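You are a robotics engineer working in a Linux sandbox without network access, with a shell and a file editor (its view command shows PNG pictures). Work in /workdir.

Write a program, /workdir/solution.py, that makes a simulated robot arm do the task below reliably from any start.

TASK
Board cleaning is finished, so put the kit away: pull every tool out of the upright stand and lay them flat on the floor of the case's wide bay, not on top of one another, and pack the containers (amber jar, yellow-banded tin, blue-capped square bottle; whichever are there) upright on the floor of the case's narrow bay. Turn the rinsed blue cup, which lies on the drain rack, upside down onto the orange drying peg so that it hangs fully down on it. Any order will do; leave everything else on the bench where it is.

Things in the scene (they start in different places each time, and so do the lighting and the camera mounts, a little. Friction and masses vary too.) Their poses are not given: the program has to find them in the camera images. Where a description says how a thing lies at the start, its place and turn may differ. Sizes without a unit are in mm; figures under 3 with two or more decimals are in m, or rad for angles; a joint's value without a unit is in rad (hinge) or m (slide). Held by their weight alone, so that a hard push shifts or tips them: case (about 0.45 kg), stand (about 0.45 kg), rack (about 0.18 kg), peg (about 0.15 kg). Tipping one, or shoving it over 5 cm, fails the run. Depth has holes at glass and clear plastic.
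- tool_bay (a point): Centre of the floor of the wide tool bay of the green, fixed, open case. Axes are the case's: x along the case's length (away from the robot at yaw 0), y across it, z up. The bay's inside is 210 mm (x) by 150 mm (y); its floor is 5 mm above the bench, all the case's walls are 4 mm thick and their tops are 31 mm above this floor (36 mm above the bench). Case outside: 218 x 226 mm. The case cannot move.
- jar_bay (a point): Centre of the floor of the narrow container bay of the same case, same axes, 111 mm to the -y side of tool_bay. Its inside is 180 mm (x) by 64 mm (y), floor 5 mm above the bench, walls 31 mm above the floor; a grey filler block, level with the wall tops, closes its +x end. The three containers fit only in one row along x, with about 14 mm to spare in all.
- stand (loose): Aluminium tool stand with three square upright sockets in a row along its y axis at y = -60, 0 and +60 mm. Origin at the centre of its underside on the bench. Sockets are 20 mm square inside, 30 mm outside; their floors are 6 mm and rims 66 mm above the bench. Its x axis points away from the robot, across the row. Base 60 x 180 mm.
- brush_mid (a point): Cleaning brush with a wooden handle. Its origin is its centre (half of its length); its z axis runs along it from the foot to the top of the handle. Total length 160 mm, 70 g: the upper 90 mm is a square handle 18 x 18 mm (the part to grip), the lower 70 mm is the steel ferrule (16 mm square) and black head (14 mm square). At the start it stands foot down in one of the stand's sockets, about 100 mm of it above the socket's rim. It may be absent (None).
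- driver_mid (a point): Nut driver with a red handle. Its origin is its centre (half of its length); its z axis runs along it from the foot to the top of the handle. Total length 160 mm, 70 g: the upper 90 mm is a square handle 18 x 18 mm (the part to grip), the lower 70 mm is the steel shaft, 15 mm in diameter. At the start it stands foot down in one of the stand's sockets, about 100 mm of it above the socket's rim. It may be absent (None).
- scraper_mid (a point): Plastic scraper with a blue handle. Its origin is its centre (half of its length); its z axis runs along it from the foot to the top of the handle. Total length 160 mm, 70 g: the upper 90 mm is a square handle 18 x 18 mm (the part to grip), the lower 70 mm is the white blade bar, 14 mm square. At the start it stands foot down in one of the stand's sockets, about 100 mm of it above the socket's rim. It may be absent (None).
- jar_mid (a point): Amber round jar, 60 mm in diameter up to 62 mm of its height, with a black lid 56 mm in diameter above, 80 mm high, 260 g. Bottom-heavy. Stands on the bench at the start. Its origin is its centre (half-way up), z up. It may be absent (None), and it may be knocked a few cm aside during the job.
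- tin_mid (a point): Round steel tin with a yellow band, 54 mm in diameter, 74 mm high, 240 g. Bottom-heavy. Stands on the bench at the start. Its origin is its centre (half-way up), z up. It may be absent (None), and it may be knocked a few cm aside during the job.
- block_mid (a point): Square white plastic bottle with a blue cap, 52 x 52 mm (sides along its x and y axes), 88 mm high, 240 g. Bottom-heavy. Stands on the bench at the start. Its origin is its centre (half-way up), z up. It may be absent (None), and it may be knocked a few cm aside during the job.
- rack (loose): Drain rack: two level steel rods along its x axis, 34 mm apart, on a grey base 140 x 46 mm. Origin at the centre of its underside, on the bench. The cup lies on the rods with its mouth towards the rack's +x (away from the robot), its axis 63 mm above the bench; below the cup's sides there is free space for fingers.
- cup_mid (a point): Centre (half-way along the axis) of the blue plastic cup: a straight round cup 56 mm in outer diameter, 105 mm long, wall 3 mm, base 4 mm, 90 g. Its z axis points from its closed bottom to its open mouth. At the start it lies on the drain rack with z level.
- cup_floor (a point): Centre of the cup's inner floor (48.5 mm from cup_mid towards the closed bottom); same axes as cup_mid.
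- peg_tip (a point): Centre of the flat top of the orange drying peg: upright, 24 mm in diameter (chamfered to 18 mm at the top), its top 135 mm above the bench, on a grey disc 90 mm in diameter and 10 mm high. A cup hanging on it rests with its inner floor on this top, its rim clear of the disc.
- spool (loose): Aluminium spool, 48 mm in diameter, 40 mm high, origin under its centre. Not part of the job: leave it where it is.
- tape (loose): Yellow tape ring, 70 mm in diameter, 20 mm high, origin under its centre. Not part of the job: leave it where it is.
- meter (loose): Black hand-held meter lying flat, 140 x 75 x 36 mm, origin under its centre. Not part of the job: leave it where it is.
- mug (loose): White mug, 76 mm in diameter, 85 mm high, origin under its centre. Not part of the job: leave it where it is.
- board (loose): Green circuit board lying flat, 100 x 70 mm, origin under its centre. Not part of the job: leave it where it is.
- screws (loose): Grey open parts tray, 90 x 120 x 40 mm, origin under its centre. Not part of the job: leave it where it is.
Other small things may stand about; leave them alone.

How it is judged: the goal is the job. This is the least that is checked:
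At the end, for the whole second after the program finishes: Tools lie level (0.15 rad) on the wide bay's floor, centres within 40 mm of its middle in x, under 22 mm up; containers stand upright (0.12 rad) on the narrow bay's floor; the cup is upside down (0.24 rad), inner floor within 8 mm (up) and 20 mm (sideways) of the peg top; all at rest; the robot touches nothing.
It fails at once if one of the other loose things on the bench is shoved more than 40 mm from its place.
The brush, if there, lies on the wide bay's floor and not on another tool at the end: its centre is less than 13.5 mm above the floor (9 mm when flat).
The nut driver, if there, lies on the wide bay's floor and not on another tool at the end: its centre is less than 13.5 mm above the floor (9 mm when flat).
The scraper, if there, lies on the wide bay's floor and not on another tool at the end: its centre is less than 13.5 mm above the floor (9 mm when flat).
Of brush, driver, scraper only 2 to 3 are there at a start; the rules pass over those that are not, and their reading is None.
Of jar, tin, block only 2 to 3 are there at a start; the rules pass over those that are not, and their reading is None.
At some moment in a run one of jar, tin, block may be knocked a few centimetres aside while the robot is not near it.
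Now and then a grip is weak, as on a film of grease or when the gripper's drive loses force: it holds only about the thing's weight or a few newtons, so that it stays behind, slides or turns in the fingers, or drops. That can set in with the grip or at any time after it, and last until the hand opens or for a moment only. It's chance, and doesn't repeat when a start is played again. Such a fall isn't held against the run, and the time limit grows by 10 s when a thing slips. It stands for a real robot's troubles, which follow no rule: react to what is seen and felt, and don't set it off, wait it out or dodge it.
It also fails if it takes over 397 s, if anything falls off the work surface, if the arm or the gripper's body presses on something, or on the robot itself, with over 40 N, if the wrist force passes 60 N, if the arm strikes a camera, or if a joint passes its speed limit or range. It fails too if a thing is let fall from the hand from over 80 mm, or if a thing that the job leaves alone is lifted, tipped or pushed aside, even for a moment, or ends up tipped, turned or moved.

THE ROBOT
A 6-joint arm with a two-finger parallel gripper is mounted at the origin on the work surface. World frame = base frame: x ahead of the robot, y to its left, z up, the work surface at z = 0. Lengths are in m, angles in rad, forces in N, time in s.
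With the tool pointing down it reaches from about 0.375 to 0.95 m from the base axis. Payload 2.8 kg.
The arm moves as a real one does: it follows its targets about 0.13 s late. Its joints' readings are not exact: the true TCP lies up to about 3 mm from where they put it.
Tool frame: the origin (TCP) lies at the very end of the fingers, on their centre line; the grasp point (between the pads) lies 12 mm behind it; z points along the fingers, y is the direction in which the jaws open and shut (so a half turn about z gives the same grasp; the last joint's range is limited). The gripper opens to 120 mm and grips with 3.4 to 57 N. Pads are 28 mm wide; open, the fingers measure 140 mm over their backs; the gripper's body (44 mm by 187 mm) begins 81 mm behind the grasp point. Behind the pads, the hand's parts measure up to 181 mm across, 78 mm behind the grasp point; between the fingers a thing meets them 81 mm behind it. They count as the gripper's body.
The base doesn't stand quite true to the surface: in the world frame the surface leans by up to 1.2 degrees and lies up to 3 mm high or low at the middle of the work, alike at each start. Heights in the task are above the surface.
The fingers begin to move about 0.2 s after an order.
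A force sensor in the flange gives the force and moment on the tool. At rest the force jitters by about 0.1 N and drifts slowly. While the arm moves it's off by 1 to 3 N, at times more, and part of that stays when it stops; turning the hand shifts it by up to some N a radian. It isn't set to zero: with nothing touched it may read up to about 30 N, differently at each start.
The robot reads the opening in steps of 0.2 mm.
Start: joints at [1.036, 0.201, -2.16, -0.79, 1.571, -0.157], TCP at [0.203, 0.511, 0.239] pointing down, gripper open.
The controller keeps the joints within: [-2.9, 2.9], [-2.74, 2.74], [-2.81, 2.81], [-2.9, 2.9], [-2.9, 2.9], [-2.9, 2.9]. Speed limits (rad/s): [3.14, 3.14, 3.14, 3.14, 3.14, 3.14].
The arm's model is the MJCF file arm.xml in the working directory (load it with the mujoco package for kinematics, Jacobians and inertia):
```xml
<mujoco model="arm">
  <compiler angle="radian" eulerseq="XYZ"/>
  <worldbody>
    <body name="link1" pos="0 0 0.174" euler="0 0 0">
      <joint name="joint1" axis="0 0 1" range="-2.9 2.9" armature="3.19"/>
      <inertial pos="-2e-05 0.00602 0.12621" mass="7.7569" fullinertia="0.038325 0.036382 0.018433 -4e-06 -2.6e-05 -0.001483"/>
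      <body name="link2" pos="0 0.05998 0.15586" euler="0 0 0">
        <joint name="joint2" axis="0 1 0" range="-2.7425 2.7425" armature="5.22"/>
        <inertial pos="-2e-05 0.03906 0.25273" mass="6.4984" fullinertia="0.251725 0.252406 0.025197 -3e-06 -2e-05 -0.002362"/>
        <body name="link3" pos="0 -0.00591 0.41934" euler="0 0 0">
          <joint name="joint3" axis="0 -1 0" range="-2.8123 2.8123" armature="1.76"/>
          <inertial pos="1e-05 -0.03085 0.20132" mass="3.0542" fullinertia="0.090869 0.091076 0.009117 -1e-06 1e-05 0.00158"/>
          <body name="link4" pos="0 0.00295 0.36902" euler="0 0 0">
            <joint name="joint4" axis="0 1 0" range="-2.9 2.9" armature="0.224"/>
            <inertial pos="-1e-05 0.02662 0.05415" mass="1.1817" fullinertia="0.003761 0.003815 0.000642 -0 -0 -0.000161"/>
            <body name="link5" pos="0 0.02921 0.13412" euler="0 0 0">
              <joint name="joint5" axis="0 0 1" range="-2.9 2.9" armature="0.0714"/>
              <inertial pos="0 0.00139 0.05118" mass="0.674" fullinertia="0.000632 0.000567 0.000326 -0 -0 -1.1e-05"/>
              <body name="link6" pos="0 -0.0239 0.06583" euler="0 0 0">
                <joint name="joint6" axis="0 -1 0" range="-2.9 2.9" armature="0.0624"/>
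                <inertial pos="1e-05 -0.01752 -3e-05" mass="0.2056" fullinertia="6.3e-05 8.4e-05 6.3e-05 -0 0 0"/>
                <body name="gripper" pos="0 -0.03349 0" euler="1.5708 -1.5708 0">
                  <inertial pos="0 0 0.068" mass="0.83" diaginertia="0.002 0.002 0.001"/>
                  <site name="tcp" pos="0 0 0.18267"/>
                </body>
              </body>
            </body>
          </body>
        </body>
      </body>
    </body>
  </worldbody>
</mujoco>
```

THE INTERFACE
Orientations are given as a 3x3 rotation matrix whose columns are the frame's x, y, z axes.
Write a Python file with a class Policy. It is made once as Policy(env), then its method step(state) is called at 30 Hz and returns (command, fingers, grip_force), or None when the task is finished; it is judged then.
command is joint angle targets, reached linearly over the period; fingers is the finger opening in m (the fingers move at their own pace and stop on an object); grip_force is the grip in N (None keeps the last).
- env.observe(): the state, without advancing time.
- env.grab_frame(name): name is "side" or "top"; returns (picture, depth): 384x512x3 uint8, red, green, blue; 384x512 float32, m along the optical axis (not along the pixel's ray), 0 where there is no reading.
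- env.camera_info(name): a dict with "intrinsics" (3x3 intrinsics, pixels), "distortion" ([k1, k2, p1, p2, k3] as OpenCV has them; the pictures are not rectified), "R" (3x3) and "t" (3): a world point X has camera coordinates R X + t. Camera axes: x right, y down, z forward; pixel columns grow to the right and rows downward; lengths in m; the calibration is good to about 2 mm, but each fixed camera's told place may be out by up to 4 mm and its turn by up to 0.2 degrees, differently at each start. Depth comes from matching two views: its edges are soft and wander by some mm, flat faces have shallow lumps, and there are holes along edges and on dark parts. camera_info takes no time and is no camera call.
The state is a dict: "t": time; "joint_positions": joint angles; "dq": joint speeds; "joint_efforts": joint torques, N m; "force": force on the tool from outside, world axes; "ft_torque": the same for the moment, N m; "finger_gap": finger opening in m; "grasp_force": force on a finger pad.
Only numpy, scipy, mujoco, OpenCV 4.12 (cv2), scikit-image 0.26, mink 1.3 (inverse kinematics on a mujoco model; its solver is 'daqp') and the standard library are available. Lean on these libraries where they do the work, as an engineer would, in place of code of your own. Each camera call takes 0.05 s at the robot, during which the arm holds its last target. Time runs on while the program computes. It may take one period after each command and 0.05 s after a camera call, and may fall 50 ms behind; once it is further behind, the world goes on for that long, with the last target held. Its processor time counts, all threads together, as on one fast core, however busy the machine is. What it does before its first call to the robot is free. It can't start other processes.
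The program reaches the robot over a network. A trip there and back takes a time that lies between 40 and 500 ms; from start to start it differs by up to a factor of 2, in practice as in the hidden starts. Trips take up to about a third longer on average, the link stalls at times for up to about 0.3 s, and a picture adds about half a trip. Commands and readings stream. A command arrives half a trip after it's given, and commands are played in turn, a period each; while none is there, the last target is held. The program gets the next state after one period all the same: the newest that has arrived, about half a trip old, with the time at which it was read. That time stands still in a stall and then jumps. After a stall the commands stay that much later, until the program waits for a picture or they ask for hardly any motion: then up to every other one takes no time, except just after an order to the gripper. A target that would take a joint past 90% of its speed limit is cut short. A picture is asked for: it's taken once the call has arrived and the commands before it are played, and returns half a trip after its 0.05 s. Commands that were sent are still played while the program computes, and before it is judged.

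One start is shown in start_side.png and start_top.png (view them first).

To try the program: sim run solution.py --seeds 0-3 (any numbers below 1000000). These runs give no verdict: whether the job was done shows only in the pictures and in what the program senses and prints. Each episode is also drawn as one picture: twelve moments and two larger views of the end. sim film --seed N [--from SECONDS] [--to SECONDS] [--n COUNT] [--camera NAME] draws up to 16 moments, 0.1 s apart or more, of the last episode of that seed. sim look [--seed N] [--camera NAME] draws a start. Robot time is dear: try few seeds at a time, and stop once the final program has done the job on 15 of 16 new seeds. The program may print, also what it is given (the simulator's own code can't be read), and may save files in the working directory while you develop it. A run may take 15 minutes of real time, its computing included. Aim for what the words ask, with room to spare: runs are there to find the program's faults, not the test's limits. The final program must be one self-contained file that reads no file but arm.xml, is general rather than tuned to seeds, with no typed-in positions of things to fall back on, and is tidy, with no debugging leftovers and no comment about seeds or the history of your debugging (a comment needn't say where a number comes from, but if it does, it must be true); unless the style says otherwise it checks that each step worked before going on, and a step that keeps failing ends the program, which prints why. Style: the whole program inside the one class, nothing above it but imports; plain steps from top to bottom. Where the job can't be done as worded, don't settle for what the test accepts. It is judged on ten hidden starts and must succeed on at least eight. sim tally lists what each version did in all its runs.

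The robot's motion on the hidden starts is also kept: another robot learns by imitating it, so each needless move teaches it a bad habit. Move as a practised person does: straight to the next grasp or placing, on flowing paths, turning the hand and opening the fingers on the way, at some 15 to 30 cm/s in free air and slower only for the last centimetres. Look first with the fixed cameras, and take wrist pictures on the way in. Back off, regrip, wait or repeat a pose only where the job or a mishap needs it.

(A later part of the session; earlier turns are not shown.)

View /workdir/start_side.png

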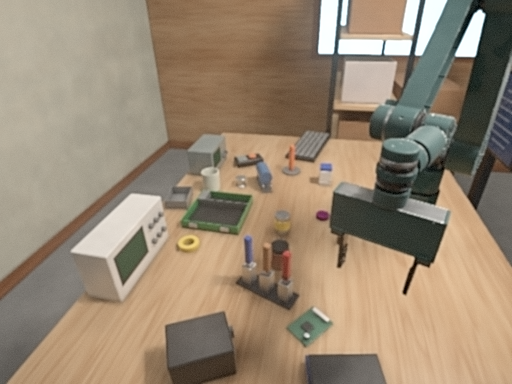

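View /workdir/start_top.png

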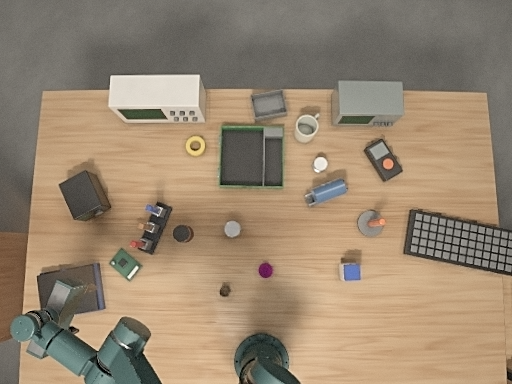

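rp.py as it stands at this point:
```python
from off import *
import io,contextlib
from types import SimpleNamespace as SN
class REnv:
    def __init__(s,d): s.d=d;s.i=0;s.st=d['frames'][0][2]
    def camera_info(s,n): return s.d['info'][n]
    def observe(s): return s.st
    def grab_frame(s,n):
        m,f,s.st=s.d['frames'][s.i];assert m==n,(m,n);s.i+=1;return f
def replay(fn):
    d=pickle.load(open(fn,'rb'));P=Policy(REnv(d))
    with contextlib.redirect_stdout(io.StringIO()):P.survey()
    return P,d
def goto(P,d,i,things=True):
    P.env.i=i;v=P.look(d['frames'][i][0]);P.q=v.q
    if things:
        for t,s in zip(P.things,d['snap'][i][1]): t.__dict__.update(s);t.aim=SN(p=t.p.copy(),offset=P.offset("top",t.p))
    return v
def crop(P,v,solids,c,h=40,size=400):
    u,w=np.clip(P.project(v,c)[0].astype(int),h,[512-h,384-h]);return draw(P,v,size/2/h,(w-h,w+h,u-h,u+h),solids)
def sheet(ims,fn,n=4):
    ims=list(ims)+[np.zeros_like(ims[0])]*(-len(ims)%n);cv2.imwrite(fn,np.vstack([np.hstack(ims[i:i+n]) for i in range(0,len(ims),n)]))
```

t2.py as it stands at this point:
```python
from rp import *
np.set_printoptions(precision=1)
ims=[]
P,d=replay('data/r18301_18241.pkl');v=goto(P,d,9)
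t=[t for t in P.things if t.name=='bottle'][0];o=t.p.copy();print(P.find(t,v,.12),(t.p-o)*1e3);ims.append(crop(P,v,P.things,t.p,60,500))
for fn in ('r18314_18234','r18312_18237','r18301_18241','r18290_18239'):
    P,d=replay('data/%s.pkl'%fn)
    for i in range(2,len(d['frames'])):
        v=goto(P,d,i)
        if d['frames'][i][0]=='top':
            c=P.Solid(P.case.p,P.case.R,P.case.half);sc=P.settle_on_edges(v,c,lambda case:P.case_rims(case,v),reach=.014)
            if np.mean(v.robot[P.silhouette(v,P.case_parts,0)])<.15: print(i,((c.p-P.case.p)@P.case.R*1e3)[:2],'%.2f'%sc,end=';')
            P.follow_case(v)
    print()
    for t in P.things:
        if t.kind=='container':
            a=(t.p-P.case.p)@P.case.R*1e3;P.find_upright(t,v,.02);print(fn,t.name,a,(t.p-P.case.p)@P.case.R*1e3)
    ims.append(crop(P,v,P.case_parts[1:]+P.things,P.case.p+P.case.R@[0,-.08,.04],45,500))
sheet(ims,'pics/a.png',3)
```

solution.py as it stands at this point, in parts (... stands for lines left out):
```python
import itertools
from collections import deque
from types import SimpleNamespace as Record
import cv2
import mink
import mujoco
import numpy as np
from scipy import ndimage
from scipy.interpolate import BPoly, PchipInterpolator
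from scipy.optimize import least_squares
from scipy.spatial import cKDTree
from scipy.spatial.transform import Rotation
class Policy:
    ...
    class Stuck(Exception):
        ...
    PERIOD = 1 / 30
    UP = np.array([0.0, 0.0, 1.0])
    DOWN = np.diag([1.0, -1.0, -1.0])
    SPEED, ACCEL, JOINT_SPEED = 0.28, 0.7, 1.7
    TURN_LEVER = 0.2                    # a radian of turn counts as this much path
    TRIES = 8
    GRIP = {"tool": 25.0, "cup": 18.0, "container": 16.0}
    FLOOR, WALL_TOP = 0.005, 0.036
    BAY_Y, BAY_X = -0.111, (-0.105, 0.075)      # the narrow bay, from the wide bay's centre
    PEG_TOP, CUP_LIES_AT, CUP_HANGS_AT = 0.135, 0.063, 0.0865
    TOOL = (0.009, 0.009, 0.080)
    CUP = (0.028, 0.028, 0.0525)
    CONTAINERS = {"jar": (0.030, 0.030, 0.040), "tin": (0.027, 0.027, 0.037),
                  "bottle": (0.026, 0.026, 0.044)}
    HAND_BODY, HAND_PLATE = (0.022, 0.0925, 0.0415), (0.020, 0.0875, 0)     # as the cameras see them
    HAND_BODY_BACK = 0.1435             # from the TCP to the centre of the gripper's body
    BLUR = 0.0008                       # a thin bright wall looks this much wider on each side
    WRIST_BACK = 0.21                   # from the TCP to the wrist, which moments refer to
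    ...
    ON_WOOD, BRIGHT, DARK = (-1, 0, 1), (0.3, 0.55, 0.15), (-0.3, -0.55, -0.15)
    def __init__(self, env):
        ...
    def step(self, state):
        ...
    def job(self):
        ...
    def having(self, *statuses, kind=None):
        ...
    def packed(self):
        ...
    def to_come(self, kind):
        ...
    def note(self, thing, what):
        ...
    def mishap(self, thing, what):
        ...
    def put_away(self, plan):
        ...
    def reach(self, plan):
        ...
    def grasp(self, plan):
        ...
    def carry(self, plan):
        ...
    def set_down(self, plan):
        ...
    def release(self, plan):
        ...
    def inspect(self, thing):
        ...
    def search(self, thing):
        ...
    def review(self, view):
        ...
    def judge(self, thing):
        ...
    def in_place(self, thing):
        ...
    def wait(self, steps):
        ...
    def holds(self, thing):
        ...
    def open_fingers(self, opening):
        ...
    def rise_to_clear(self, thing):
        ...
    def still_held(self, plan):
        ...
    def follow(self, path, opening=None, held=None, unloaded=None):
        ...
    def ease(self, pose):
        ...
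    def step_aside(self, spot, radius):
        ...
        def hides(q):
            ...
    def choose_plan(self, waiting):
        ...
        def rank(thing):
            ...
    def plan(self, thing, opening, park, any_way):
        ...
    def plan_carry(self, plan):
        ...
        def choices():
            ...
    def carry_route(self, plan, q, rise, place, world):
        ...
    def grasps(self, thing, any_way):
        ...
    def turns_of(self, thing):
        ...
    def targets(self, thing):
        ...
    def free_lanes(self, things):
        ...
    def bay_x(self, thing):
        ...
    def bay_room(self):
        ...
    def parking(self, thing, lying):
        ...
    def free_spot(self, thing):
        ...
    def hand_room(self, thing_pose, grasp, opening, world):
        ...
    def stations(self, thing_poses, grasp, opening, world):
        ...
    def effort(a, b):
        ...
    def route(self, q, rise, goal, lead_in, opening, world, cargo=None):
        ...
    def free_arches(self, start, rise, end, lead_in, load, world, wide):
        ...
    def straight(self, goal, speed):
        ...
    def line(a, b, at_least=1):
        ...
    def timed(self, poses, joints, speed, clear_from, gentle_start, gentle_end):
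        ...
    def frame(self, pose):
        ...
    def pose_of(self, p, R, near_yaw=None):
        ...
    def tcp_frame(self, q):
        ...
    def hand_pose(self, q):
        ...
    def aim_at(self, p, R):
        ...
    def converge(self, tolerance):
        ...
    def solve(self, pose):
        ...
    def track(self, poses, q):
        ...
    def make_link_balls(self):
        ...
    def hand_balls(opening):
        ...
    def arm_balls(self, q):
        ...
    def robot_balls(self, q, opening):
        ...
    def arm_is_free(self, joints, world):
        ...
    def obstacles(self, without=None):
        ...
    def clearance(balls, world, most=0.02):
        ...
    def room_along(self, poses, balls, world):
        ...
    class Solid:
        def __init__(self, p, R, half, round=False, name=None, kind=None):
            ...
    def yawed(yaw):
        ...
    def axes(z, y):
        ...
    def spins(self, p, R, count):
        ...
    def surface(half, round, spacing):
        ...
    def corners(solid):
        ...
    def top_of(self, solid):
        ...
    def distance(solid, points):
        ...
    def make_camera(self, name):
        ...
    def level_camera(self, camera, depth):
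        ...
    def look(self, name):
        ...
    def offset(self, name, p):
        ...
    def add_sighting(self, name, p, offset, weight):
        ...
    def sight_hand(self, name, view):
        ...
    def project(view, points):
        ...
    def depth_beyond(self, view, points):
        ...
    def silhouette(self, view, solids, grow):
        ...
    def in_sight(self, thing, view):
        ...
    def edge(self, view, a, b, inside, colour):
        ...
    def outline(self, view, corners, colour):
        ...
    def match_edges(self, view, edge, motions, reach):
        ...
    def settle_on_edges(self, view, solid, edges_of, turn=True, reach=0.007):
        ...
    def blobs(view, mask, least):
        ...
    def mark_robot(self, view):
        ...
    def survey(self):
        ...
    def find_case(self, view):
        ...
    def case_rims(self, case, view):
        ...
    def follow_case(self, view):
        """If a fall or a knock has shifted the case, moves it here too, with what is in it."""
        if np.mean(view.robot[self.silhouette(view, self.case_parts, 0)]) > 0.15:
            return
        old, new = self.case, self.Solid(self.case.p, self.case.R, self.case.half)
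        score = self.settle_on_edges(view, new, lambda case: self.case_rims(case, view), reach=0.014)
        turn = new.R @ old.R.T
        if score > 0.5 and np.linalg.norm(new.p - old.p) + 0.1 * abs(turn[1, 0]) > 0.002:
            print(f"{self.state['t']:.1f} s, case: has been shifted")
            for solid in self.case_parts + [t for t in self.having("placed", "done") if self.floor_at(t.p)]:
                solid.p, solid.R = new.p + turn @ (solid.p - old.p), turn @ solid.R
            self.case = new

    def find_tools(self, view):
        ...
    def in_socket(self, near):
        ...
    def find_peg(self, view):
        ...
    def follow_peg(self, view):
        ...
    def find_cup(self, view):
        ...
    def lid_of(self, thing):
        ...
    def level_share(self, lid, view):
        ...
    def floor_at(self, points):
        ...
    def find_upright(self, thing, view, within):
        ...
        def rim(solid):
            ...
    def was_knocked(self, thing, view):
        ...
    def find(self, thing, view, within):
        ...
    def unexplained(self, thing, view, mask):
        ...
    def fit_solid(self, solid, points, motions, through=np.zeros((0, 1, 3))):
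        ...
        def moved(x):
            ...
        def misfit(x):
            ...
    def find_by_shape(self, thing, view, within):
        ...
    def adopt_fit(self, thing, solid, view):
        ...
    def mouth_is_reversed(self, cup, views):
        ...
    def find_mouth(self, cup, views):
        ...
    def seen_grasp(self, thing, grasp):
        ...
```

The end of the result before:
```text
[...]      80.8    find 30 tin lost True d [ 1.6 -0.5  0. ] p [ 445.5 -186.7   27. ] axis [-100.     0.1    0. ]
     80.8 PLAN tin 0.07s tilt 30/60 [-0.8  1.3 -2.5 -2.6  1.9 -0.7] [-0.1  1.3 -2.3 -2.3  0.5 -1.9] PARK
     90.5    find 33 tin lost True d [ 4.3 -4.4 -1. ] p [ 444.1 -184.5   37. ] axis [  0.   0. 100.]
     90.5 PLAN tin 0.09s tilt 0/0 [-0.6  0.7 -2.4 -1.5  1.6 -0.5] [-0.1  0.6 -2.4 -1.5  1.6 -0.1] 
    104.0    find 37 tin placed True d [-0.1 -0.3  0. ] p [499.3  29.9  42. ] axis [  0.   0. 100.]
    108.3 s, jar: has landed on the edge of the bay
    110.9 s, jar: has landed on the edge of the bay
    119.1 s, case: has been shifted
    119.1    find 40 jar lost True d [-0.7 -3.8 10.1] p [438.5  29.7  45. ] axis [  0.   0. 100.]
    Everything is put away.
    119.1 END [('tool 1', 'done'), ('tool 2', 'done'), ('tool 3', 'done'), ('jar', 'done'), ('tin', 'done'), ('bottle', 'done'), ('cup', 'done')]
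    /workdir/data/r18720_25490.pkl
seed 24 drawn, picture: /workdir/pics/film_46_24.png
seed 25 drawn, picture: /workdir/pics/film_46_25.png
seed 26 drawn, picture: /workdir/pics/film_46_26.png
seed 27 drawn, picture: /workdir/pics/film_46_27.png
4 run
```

```bash
cd /workdir && export OMP_NUM_THREADS=1 && rm data/r18971_25488.pkl; cat > t2.py <<'E'
from rp import *
np.set_printoptions(precision=1)
P,d=replay('data/r18720_25490.pkl')
for i in range(2,38): goto(P,d,i)
L=[l for l in d['log'] if 106<l[0]['t']<116]
f0=np.array(L[0][0]['force'])
for st,q,o,ph in L[::5]:
    h=P.hand_pose(np.array(st['joint_positions']));c=P.hand_pose(q)
    print('%.1f'%st['t'],ph,(h[:3]-P.case.p)@P.case.R*1e3,'cmdz %.1f'%(c[2]*1e3),np.array(st['force'])-f0,'%.1f %.1f'%(st['finger_gap']*1e3,st['grasp_force']))
E
python t2.py; sim film --seed 25 --from 68 --to 76 --n 8 --camera top
```

```text
106.0 carry [-126.8   -7.   130.2] cmdz 130.1 [0. 0. 0.] 59.6 16.0
106.2 carry [-117.1  -44.   130.6] cmdz 124.0 [-1.5 -0.3  0.8] 59.6 16.0
106.3 carry [-105.3  -81.8  131.3] cmdz 112.0 [ 1.1 -1.2  2. ] 59.6 16.0
106.5 carry [ -98.3 -105.1  122.8] cmdz 101.7 [-1.9 -0.9  0.8] 59.6 16.0
106.7 carry [ -88.2 -112.1  111.5] cmdz 94.9 [-1.1 -0.8 -0.5] 59.6 16.0
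106.8 carry [ -80.8 -112.7  101.7] cmdz 91.2 [-1.5  0.1 -0.2] 59.6 16.0
107.0 carry [ -73.3 -114.4   95.1] cmdz 90.0 [-0.4  0.5  0.9] 59.6 16.0
107.2 down [ -69.5 -115.4   90.9] cmdz 89.4 [-0.8 -0.3  0.5] 59.6 16.0
107.4 down [ -68.3 -115.8   90. ] cmdz 86.9 [-0.7 -0.2  0.3] 59.6 16.0
107.5 down [ -67.9 -115.9   89.5] cmdz 82.7 [-0.9 -0.1  0.8] 59.6 16.0
107.7 down [ -67.8 -116.    86.6] cmdz 77.6 [-0.9 -0.6  0.6] 59.6 16.0
107.8 down [ -67.6 -116.    82.8] cmdz 72.6 [-0.8 -0.6  1.1] 59.6 16.0
108.0 down [ -63.4 -115.2   81. ] cmdz 72.6 [-3.2  4.5 23.2] 59.6 16.1
108.2 down [ -62.1 -113.8   77.8] cmdz 72.6 [-2.4  9.1 27.1] 60.0 16.5
108.3 down [ -61.7 -114.    77.6] cmdz 72.6 [-2.4  8.7 26.5] 60.2 16.6
108.5 down [ -61.7 -114.    77.6] cmdz 75.5 [-2.6  8.8 26.6] 60.2 16.5
108.7 down [ -61.7 -114.    77.6] cmdz 81.8 [-2.8  8.8 26.5] 60.2 16.5
108.9 down [ -63.4 -115.6   78. ] cmdz 85.1 [ 0.1  2.2 12.6] 60.0 16.2
109.0 down [ -67.4 -116.1   80.1] cmdz 85.4 [-0.7  0.1 -0.1] 60.0 15.8
109.2 down [ -67.  -116.    84.6] cmdz 85.4 [-0.5 -0.4  0.5] 60.0 15.8
109.4 down [ -67.1 -116.1   85.3] cmdz 85.4 [-0.3 -0.3 -0.3] 60.0 15.8
109.5 down [ -67.3 -115.6   85.4] cmdz 85.4 [-0.6 -0.4  0.2] 60.0 15.8
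109.7 down [ -67.4 -114.3   85.5] cmdz 85.4 [-0.5 -0.3 -0.1] 60.0 15.8
109.9 down [ -67.5 -113.5   85.6] cmdz 84.8 [-0.3 -0.3  0.3] 60.0 15.8
110.0 down [ -67.6 -113.2   85.6] cmdz 82.3 [-0.1 -0.6  0.7] 60.0 15.8
110.2 down [ -67.6 -113.1   85.6] cmdz 78.4 [-0.1 -0.3  0.7] 60.0 15.8
110.3 down [ -67.3 -113.1   83.6] cmdz 73.2 [-0.8 -0.4  0.9] 60.0 15.8
110.5 down [ -67.3 -113.    78.5] cmdz 68.2 [-0.8 -0.3  1. ] 60.0 15.8
110.7 down [ -62.9 -111.8   76.7] cmdz 68.2 [-0.7  6.4 22.5] 60.2 16.5
110.8 down [ -62.1 -109.9   73.7] cmdz 68.2 [ 0.9 10.1 26.7] 60.7 16.9
110.9 down [ -61.8 -109.9   73.7] cmdz 68.2 [ 0.8 10.  26.8] 60.7 16.9
111.2 down [ -61.7 -109.9   73.6] cmdz 71.1 [ 0.1 10.1 26.6] 60.7 16.9
111.4 down [ -61.7 -109.9   73.6] cmdz 77.4 [ 0.1  9.7 26.4] 60.7 16.9
111.5 down [ -63.4 -110.    74.1] cmdz 80.6 [ 0.5  7.5 15.4] 60.5 16.3
111.7 down [ -67.9 -112.2   75.9] cmdz 80.8 [-0.5 -0.9  0.4] 60.5 15.7
111.8 down [ -68.4 -112.3   79.4] cmdz 80.8 [-0.5 -0.3  0.7] 60.5 15.7
112.0 down [ -68.7 -112.3   80.1] cmdz 80.8 [-1.  -1.   0.3] 60.5 15.7
112.2 down [ -69.2 -110.6   80. ] cmdz 80.8 [-0.2 -0.1  0.4] 60.5 15.7
112.3 down [ -69.3 -110.3   80.1] cmdz 80.8 [-1.  -0.2  0.3] 60.5 15.7
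112.5 down [ -69.3 -110.1   80.1] cmdz 80.3 [-0.9 -0.1  0.3] 60.5 15.7
112.7 down [ -68.4 -110.1   80.5] cmdz 77.7 [-0.4 -0.3  0.4] 60.5 15.7
112.9 down [ -67.9 -110.1   80.7] cmdz 73.8 [-0.8 -0.6  0.3] 60.5 15.7
113.0 down [ -67.4 -110.1   78.8] cmdz 68.6 [-1.  -0.5  0.2] 60.5 15.7
113.1 down [ -67.4 -110.1   76.7] cmdz 63.6 [-0.7 -0.2  0.5] 60.5 15.7
113.4 down [ -68.1 -109.7   68.5] cmdz 58.6 [-0.3  0.9  0.4] 60.5 15.7
113.5 down [ -67.3 -109.6   67.4] cmdz 53.6 [-0.7  0.9  0.9] 60.5 15.7
113.7 down [ -67.5 -109.6   62. ] cmdz 48.5 [-0.1  1.1  1. ] 60.5 15.7
113.9 down [ -67.4 -109.6   57. ] cmdz 45.0 [-0.9  1.6  0.7] 60.5 15.7
114.0 down [ -67.4 -109.6   52.2] cmdz 42.9 [-0.6  0.8  1.1] 60.5 15.7
114.2 down [ -63.9 -109.9   50.6] cmdz 42.9 [-4.1  1.  21.1] 60.5 16.0
114.3 down [ -63.4 -111.6   47.8] cmdz 42.9 [-3.3 -2.9 19.7] 60.0 16.0
114.5 down [ -62.9 -111.8   46.6] cmdz 42.9 [-3.5 -3.3 20.9] 59.8 16.0
114.7 down [ -62.9 -111.8   46.6] cmdz 45.9 [-3.4 -3.1 21. ] 59.8 16.0
114.9 release [ -62.9 -111.8   46.6] cmdz 46.6 [-3.5 -3.4 21.3] 59.8 16.0
115.0 free [ -63.7 -111.4   46.7] cmdz 46.6 [-0.2 -1.9  8.8] 59.8 16.0
115.5 free [ -65.8 -110.4   46.8] cmdz 46.2 [-0.3  0.1  2.9] 72.0 0.0
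115.7 free [ -65.8 -110.3   46.8] cmdz 46.2 [-0.5 -0.2  2.9] 72.0 0.0
115.9 free [ -65.6 -110.3   46.9] cmdz 46.2 [-0.2 -0.   3.3] 72.0 0.0
picture: /workdir/pics/part_0_25.png
```

View /workdir/pics/part_0_25.png

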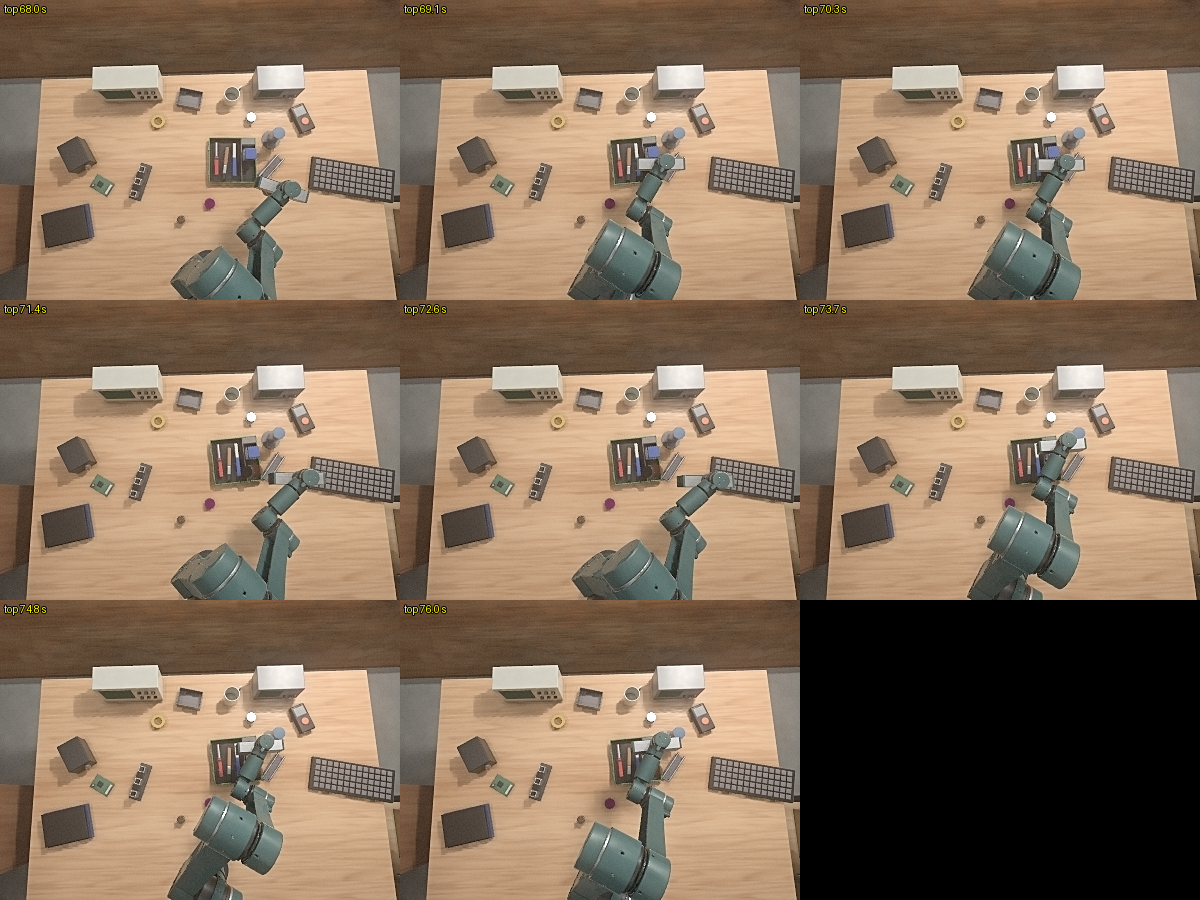

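```bash
cd /workdir && export OMP_NUM_THREADS=1 && cat > e1.py <<'E'
exec(open('ed.py').read())
between('        old, new = self.case, self.Solid(self.case.p','''            print(f"{self.state['t']:.1f} s, case''','''        old = self.case

        def fit(dx=0, dy=0, yaw=0):
            case = self.Solid(old.p + [dx, dy, 0], self.yawed(yaw) @ old.R, old.half)
            score = self.settle_on_edges(view, case, lambda s: self.case_rims(s, view), reach=0.014)
            return score, case, np.linalg.norm(case.p - old.p) + 0.1 * abs(case.R[:, 0] @ old.R[:, 1])

        score, new, moved = fit()
        if score < 0.6 or moved > 0.004:        # it may have gone further than one fit reaches
            starts = itertools.product((-0.025, 0, 0.025), (-0.04, -0.02, 0, 0.02, 0.04), (-0.1, 0.1))
            score, new, moved = max([(score, new, moved)] + [fit(*start) for start in starts], key=lambda f: f[0])
        if score > 0.55 and moved > 0.002:
            turn = new.R @ old.R.T
''')
save()
E
python e1.py; cat > t2.py <<'E'
from rp import *
import copy
np.set_printoptions(precision=1)
rng=np.random.default_rng(0)
for fn in 'r18720_25490 r18715_25489 r18701_25487 r18314_18234 r18312_18237 r18301_18241 r18290_18239 r18078_10504'.split():
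    P,d=replay('data/%s.pkl'%fn);out=[]
    for i in range(2,len(d['frames'])):
        v=goto(P,d,i)
        if d['frames'][i][0]!='top' or np.mean(v.robot[P.silhouette(v,P.case_parts,0)])>.12: continue
        with contextlib.redirect_stdout(io.StringIO()):
            a=time.process_time();P.follow_case(v);a=time.process_time()-a
            c=P.case;s0=P.settle_on_edges(v,copy.deepcopy(c),lambda s:P.case_rims(s,v),reach=.014)
            if i<len(d['frames'])*.4 or i%2: continue
            parts=copy.deepcopy(P.case_parts)
            P.case=P.Solid(c.p+np.r_[rng.uniform(-.03,.03,2),0],P.yawed(rng.uniform(-.15,.15))@c.R,c.half)
            b=time.process_time();P.follow_case(v);b=time.process_time()-b
        out.append('%.2f/%.1f(%.2f,%.1fs)'%(s0,1e3*(np.linalg.norm(P.case.p-c.p)+.1*abs(P.case.R[:,0]@c.R[:,1])),a,b));P.case=c;P.case_parts=parts
    print(fn,*out)
E
python t2.py
```

```text
r18720_25490 0.78/0.7(0.02,0.7s) 0.76/0.6(0.02,0.6s) 0.75/0.3(0.02,0.6s) 0.72/0.3(0.02,0.6s) 0.74/0.4(0.02,0.6s) 0.72/0.4(0.02,0.7s) 0.63/0.2(0.02,0.6s)
r18715_25489 0.77/1.2(0.03,0.6s) 0.80/1.0(0.02,0.6s) 0.81/1.1(0.02,0.7s) 0.73/1.6(0.02,0.6s) 0.77/1.2(0.02,0.6s) 0.71/2.4(0.02,0.6s)
r18701_25487 0.82/0.5(0.02,0.5s) 0.82/0.7(0.02,0.6s) 0.76/0.4(0.02,0.6s) 0.76/1.3(0.02,0.6s) 0.76/0.8(0.02,0.5s) 0.77/0.8(0.02,0.6s) 0.75/0.6(0.02,0.5s)
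r18314_18234 0.79/0.3(0.02,0.5s) 0.78/0.7(0.01,0.4s) 0.81/0.1(0.02,0.5s)
r18312_18237 0.68/0.3(0.01,0.5s) 0.71/0.7(0.02,0.6s) 0.70/0.5(0.02,0.6s)
r18301_18241 0.85/0.5(0.02,0.7s) 0.85/0.3(0.02,0.6s) 0.85/0.5(0.02,0.6s) 0.79/0.8(0.02,0.6s) 0.76/1.0(0.03,0.5s)
r18290_18239 0.80/0.5(0.02,0.6s) 0.78/0.2(0.02,0.6s)
r18078_10504 0.73/0.3(0.02,0.6s) 0.78/1.1(0.03,0.6s) 0.80/0.4(0.02,0.7s) 0.73/0.8(0.03,0.5s) 0.74/0.6(0.02,0.4s) 0.77/0.1(0.65,0.7s)
```

```bash
cd /workdir && sed -i 's/if score > 0.55 and moved > 0.002:/if score > 0.55 and moved > 0.0015:/' solution.py && awk 'length>120' solution.py; python -m pyflakes solution.py; sim run solution.py --seeds 100-103
```

```text
seed 100: ran (63.78 s, 1.48 s of it while the program computed)
  peaks (forces smoothed over 0.04 s; joint_speed as a share of its limit): {'wrist_N': 13.65, 'joint_speed': 0.54}
  printed:
    Found: tool 1, tool 2, jar, bottle, cup
    15.3 s, tool 2: is not well placed
    Everything is put away.
seed 101: ran (59.54 s, 1.29 s of it while the program computed)
  peaks (forces smoothed over 0.04 s; joint_speed as a share of its limit): {'wrist_N': 20.81, 'joint_speed': 0.54}
  printed:
    Found: tool 1, tool 2, jar, bottle, cup
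    Everything is put away.
seed 102: ran (1.83 s)
  peaks (forces smoothed over 0.04 s; joint_speed as a share of its limit): {'wrist_N': 0.14, 'joint_speed': 0.0}
  printed:
    Stopped: the case is not to be seen
seed 103: ran (62.1 s, 1.41 s of it while the program computed)
  peaks (forces smoothed over 0.04 s; joint_speed as a share of its limit): {'wrist_N': 3.28, 'joint_speed': 0.53}
  printed:
    Found: tool 1, tool 2, tin, bottle, cup
    37.5 s, bottle: has been knocked aside
    Everything is put away.
seed 100 drawn, picture: /workdir/pics/film_50_100.png
seed 101 drawn, picture: /workdir/pics/film_50_101.png
seed 103 drawn, picture: /workdir/pics/film_50_103.png
4 run
```

```bash
cd /workdir && cat capture.py u.py; sim look --seed 102 --camera top; ls -t pics | head -3
```

View /workdir/pics/film_50_100.png

```text
import numpy as np, pickle, time, os
class Policy:
    def __init__(s, env):
        s.env=env
        d={'info':{n:env.camera_info(n) for n in('top','side')},'st':env.observe(),'top':[],'side':[],'t':[]}
        for i in range(4):
            for n in('top','side'):
                d[n].append(env.grab_frame(n)); d['t'].append(env.observe()['t'])
        k=len(os.listdir('/workdir/data'))
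        pickle.dump(d,open('/workdir/data/c%d_%d.pkl'%(k,os.getpid()),'wb'))
        print(k,os.getpid(),d['t'][-1])
    def step(s,st):
        return None
import pickle,numpy as np,cv2
def load(i): return pickle.load(open(f'data/s{i}.pkl','rb'))
def rays(info):
    u,v=np.meshgrid(np.arange(512.),np.arange(384.))
    n=cv2.undistortPoints(np.stack([u,v],-1).reshape(-1,1,2),info['intrinsics'],info['distortion']).reshape(384,512,2)
    return np.dstack([n,np.ones((384,512))])
def cloud(info,dep):
    return (rays(info)*dep[...,None]-info['t'])@info['R']
def plane(P,ok):
    m=ok&(abs(P[...,2])<.02)&(P[...,0]>.2)&(P[...,0]<.9)&(abs(P[...,1])<.6)
    Q=P[m]
    for th in(.01,.005,.003,.003):
        A=np.c_[Q[:,:2],np.ones(len(Q))];c=np.linalg.lstsq(A,Q[:,2],rcond=None)[0];r=Q[:,2]-A@c;Q=Q[abs(r)<th]
    return c,r.std()
picture: /workdir/pics/look_2.png
look_2.png
film_50_103.png
film_50_101.png
```

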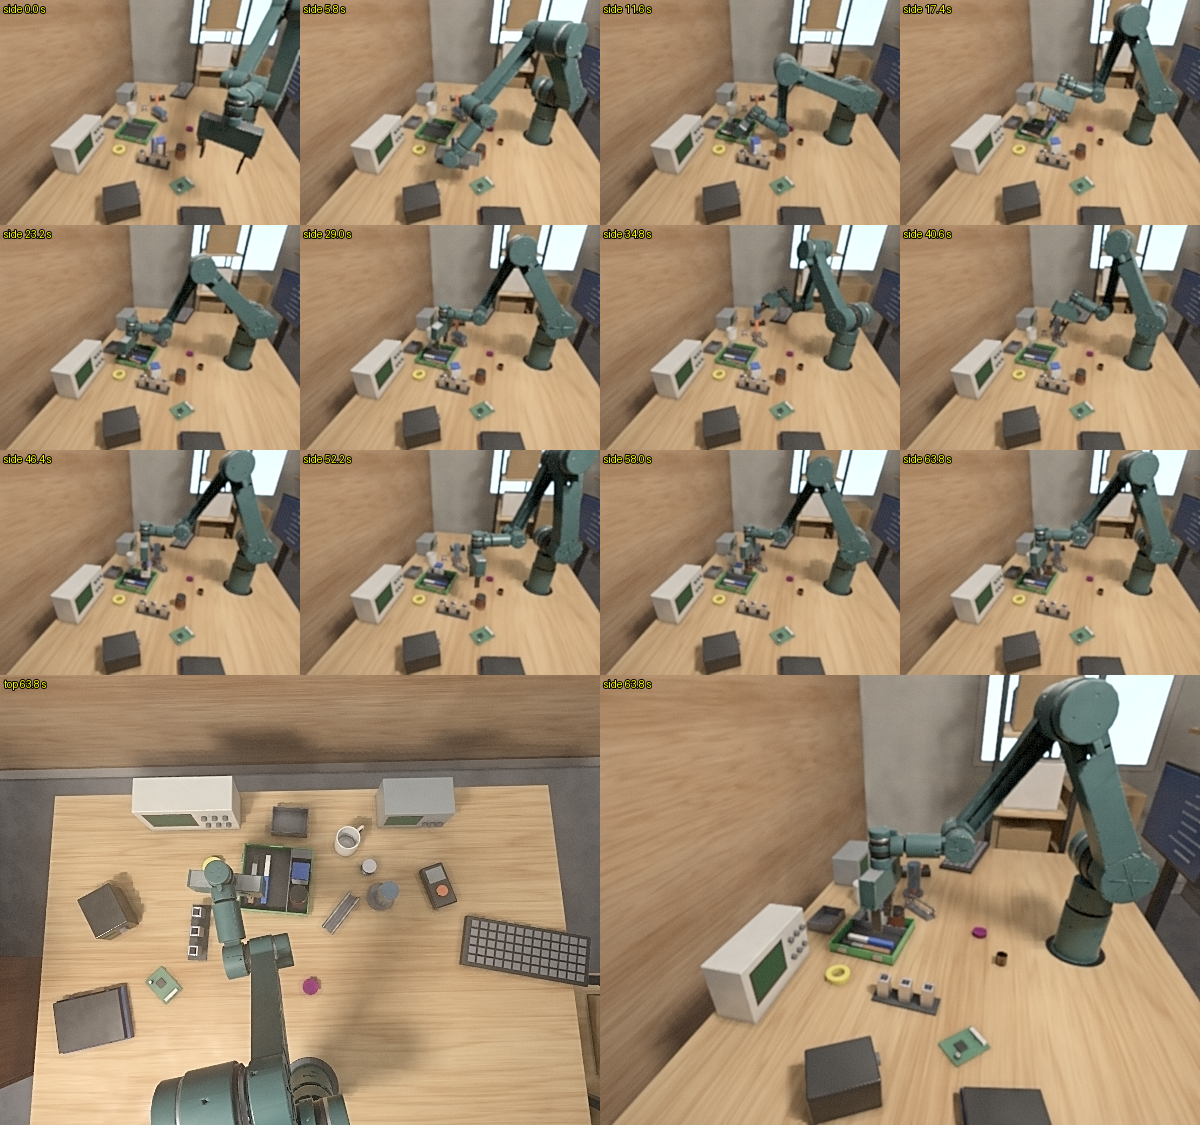

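```bash
cd /workdir && mkdir -p cap && cat > capture.py <<'E'
import pickle, os, time
class Policy:
    def __init__(s, env):
        d={'info':{n:env.camera_info(n) for n in('top','side')},'st':env.observe(),'top':[],'side':[]}
        for n in('top','side'): d[n].append(env.grab_frame(n))
        fn='/workdir/cap/c%d_%d.pkl'%(time.time()%1e5,os.getpid())
        pickle.dump(d,open(fn,'wb'));print(fn)
    def step(s,st):
        return None
E
sim run capture.py --seeds 102,200-230 > cap.txt; python - <<'E'
import re,os
for s,f in re.findall(r'seed (\d+): ran.*?(/workdir/cap/\S+)',open('cap.txt').read(),re.S): os.rename(f,'data/s%s.pkl'%s)
E
tail -3 cap.txt; cat > sv.py <<'E'
from rp import *
import glob,re
for i in sorted(int(re.findall(r'\d+',f)[0]) for f in glob.glob('data/s*.pkl')):
    P=Policy(Env(load(i)));o=io.StringIO()
    try:
        with contextlib.redirect_stdout(o):P.survey()
        print(i,o.getvalue().strip(),[len(c.sightings) for c in P.cameras.values()])
    except P.Stuck as e: print(i,'STUCK',e)
E
OMP_NUM_THREADS=1 python sv.py
```

View /workdir/pics/look_2.png

```text
  printed:
    /workdir/cap/c19303_12660.pkl
32 run
0 Found: tool 1, tool 2, jar, bottle, cup [1, 1]
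1 Found: tool 1, tool 2, jar, tin, bottle, cup [1, 1]
2 Found: tool 1, tool 2, tool 3, jar, bottle, cup [1, 1]
3 Found: tool 1, tool 2, tool 3, jar, tin, bottle, cup [1, 1]
4 Found: tool 1, tool 2, tool 3, tin, bottle, cup [1, 1]
5 Found: tool 1, tool 2, tin, bottle, cup [1, 1]
6 Found: tool 1, tool 2, tool 3, jar, tin, bottle, cup [1, 1]
7 Found: tool 1, tool 2, tool 3, jar, tin, bottle, cup [1, 1]
8 Found: tool 1, tool 2, tool 3, jar, bottle, cup [1, 1]
9 Found: tool 1, tool 2, tool 3, tin, bottle, cup [1, 1]
10 Found: tool 1, tool 2, tool 3, tin, bottle, cup [1, 1]
11 Found: tool 1, tool 2, tool 3, jar, bottle, cup [1, 1]
102 STUCK the case is not to be seen
200 Found: tool 1, tool 2, tool 3, tin, bottle, cup [1, 1]
201 Found: tool 1, tool 2, jar, tin, bottle, cup [1, 1]
202 Found: tool 1, tool 2, tool 3, tin, bottle, cup [1, 1]
203 Found: tool 1, tool 2, jar, tin, bottle, cup [1, 1]
204 Found: tool 1, tool 2, tool 3, jar, tin, cup [1, 1]
205 Found: tool 1, tool 2, jar, tin, bottle, cup [1, 1]
206 Found: tool 1, tool 2, jar, tin, bottle, cup [1, 1]
207 Found: tool 1, tool 2, tool 3, jar, tin, bottle, cup [1, 1]
208 Found: tool 1, tool 2, tool 3, jar, tin, bottle, cup [1, 1]
209 Found: tool 1, tool 2, tool 3, tin, bottle, cup [1, 1]
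210 Found: tool 1, tool 2, tool 3, tin, bottle, cup [1, 1]
211 Found: tool 1, tool 2, tool 3, jar, bottle, cup [1, 1]
212 STUCK the case is not to be seen
213 Found: tool 1, tool 2, tin, bottle, cup [1, 1]
214 STUCK the case is not to be seen
215 Found: tool 1, tool 2, jar, bottle, cup [1, 1]
216 Found: tool 1, tool 2, jar, tin, bottle, cup [1, 1]
217 Found: tool 1, tool 2, jar, tin, bottle, cup [1, 1]
218 Found: tool 1, tool 2, jar, bottle, cup [1, 1]
219 STUCK the case is not to be seen
220 STUCK the case is not to be seen
221 STUCK the case is not to be seen
222 Found: tool 1, tool 2, tool 3, jar, tin, bottle, cup [1, 1]
223 Found: tool 1, tool 2, tool 3, jar, bottle, cup [1, 1]
224 Found: tool 1, tool 2, jar, tin, bottle, cup [1, 1]
225 Found: tool 1, tool 2, tool 3, jar, bottle, cup [1, 1]
226 Found: tool 1, tool 2, tool 3, jar, tin, bottle, cup [1, 1]
227 Found: tool 1, tool 2, tool 3, jar, tin, cup [1, 1]
228 Found: tool 1, tool 2, tool 3, jar, tin, cup [1, 1]
229 Found: tool 1, tool 2, tin, bottle, cup [1, 1]
230 Found: tool 1, tool 2, jar, tin, cup [1, 1]
```

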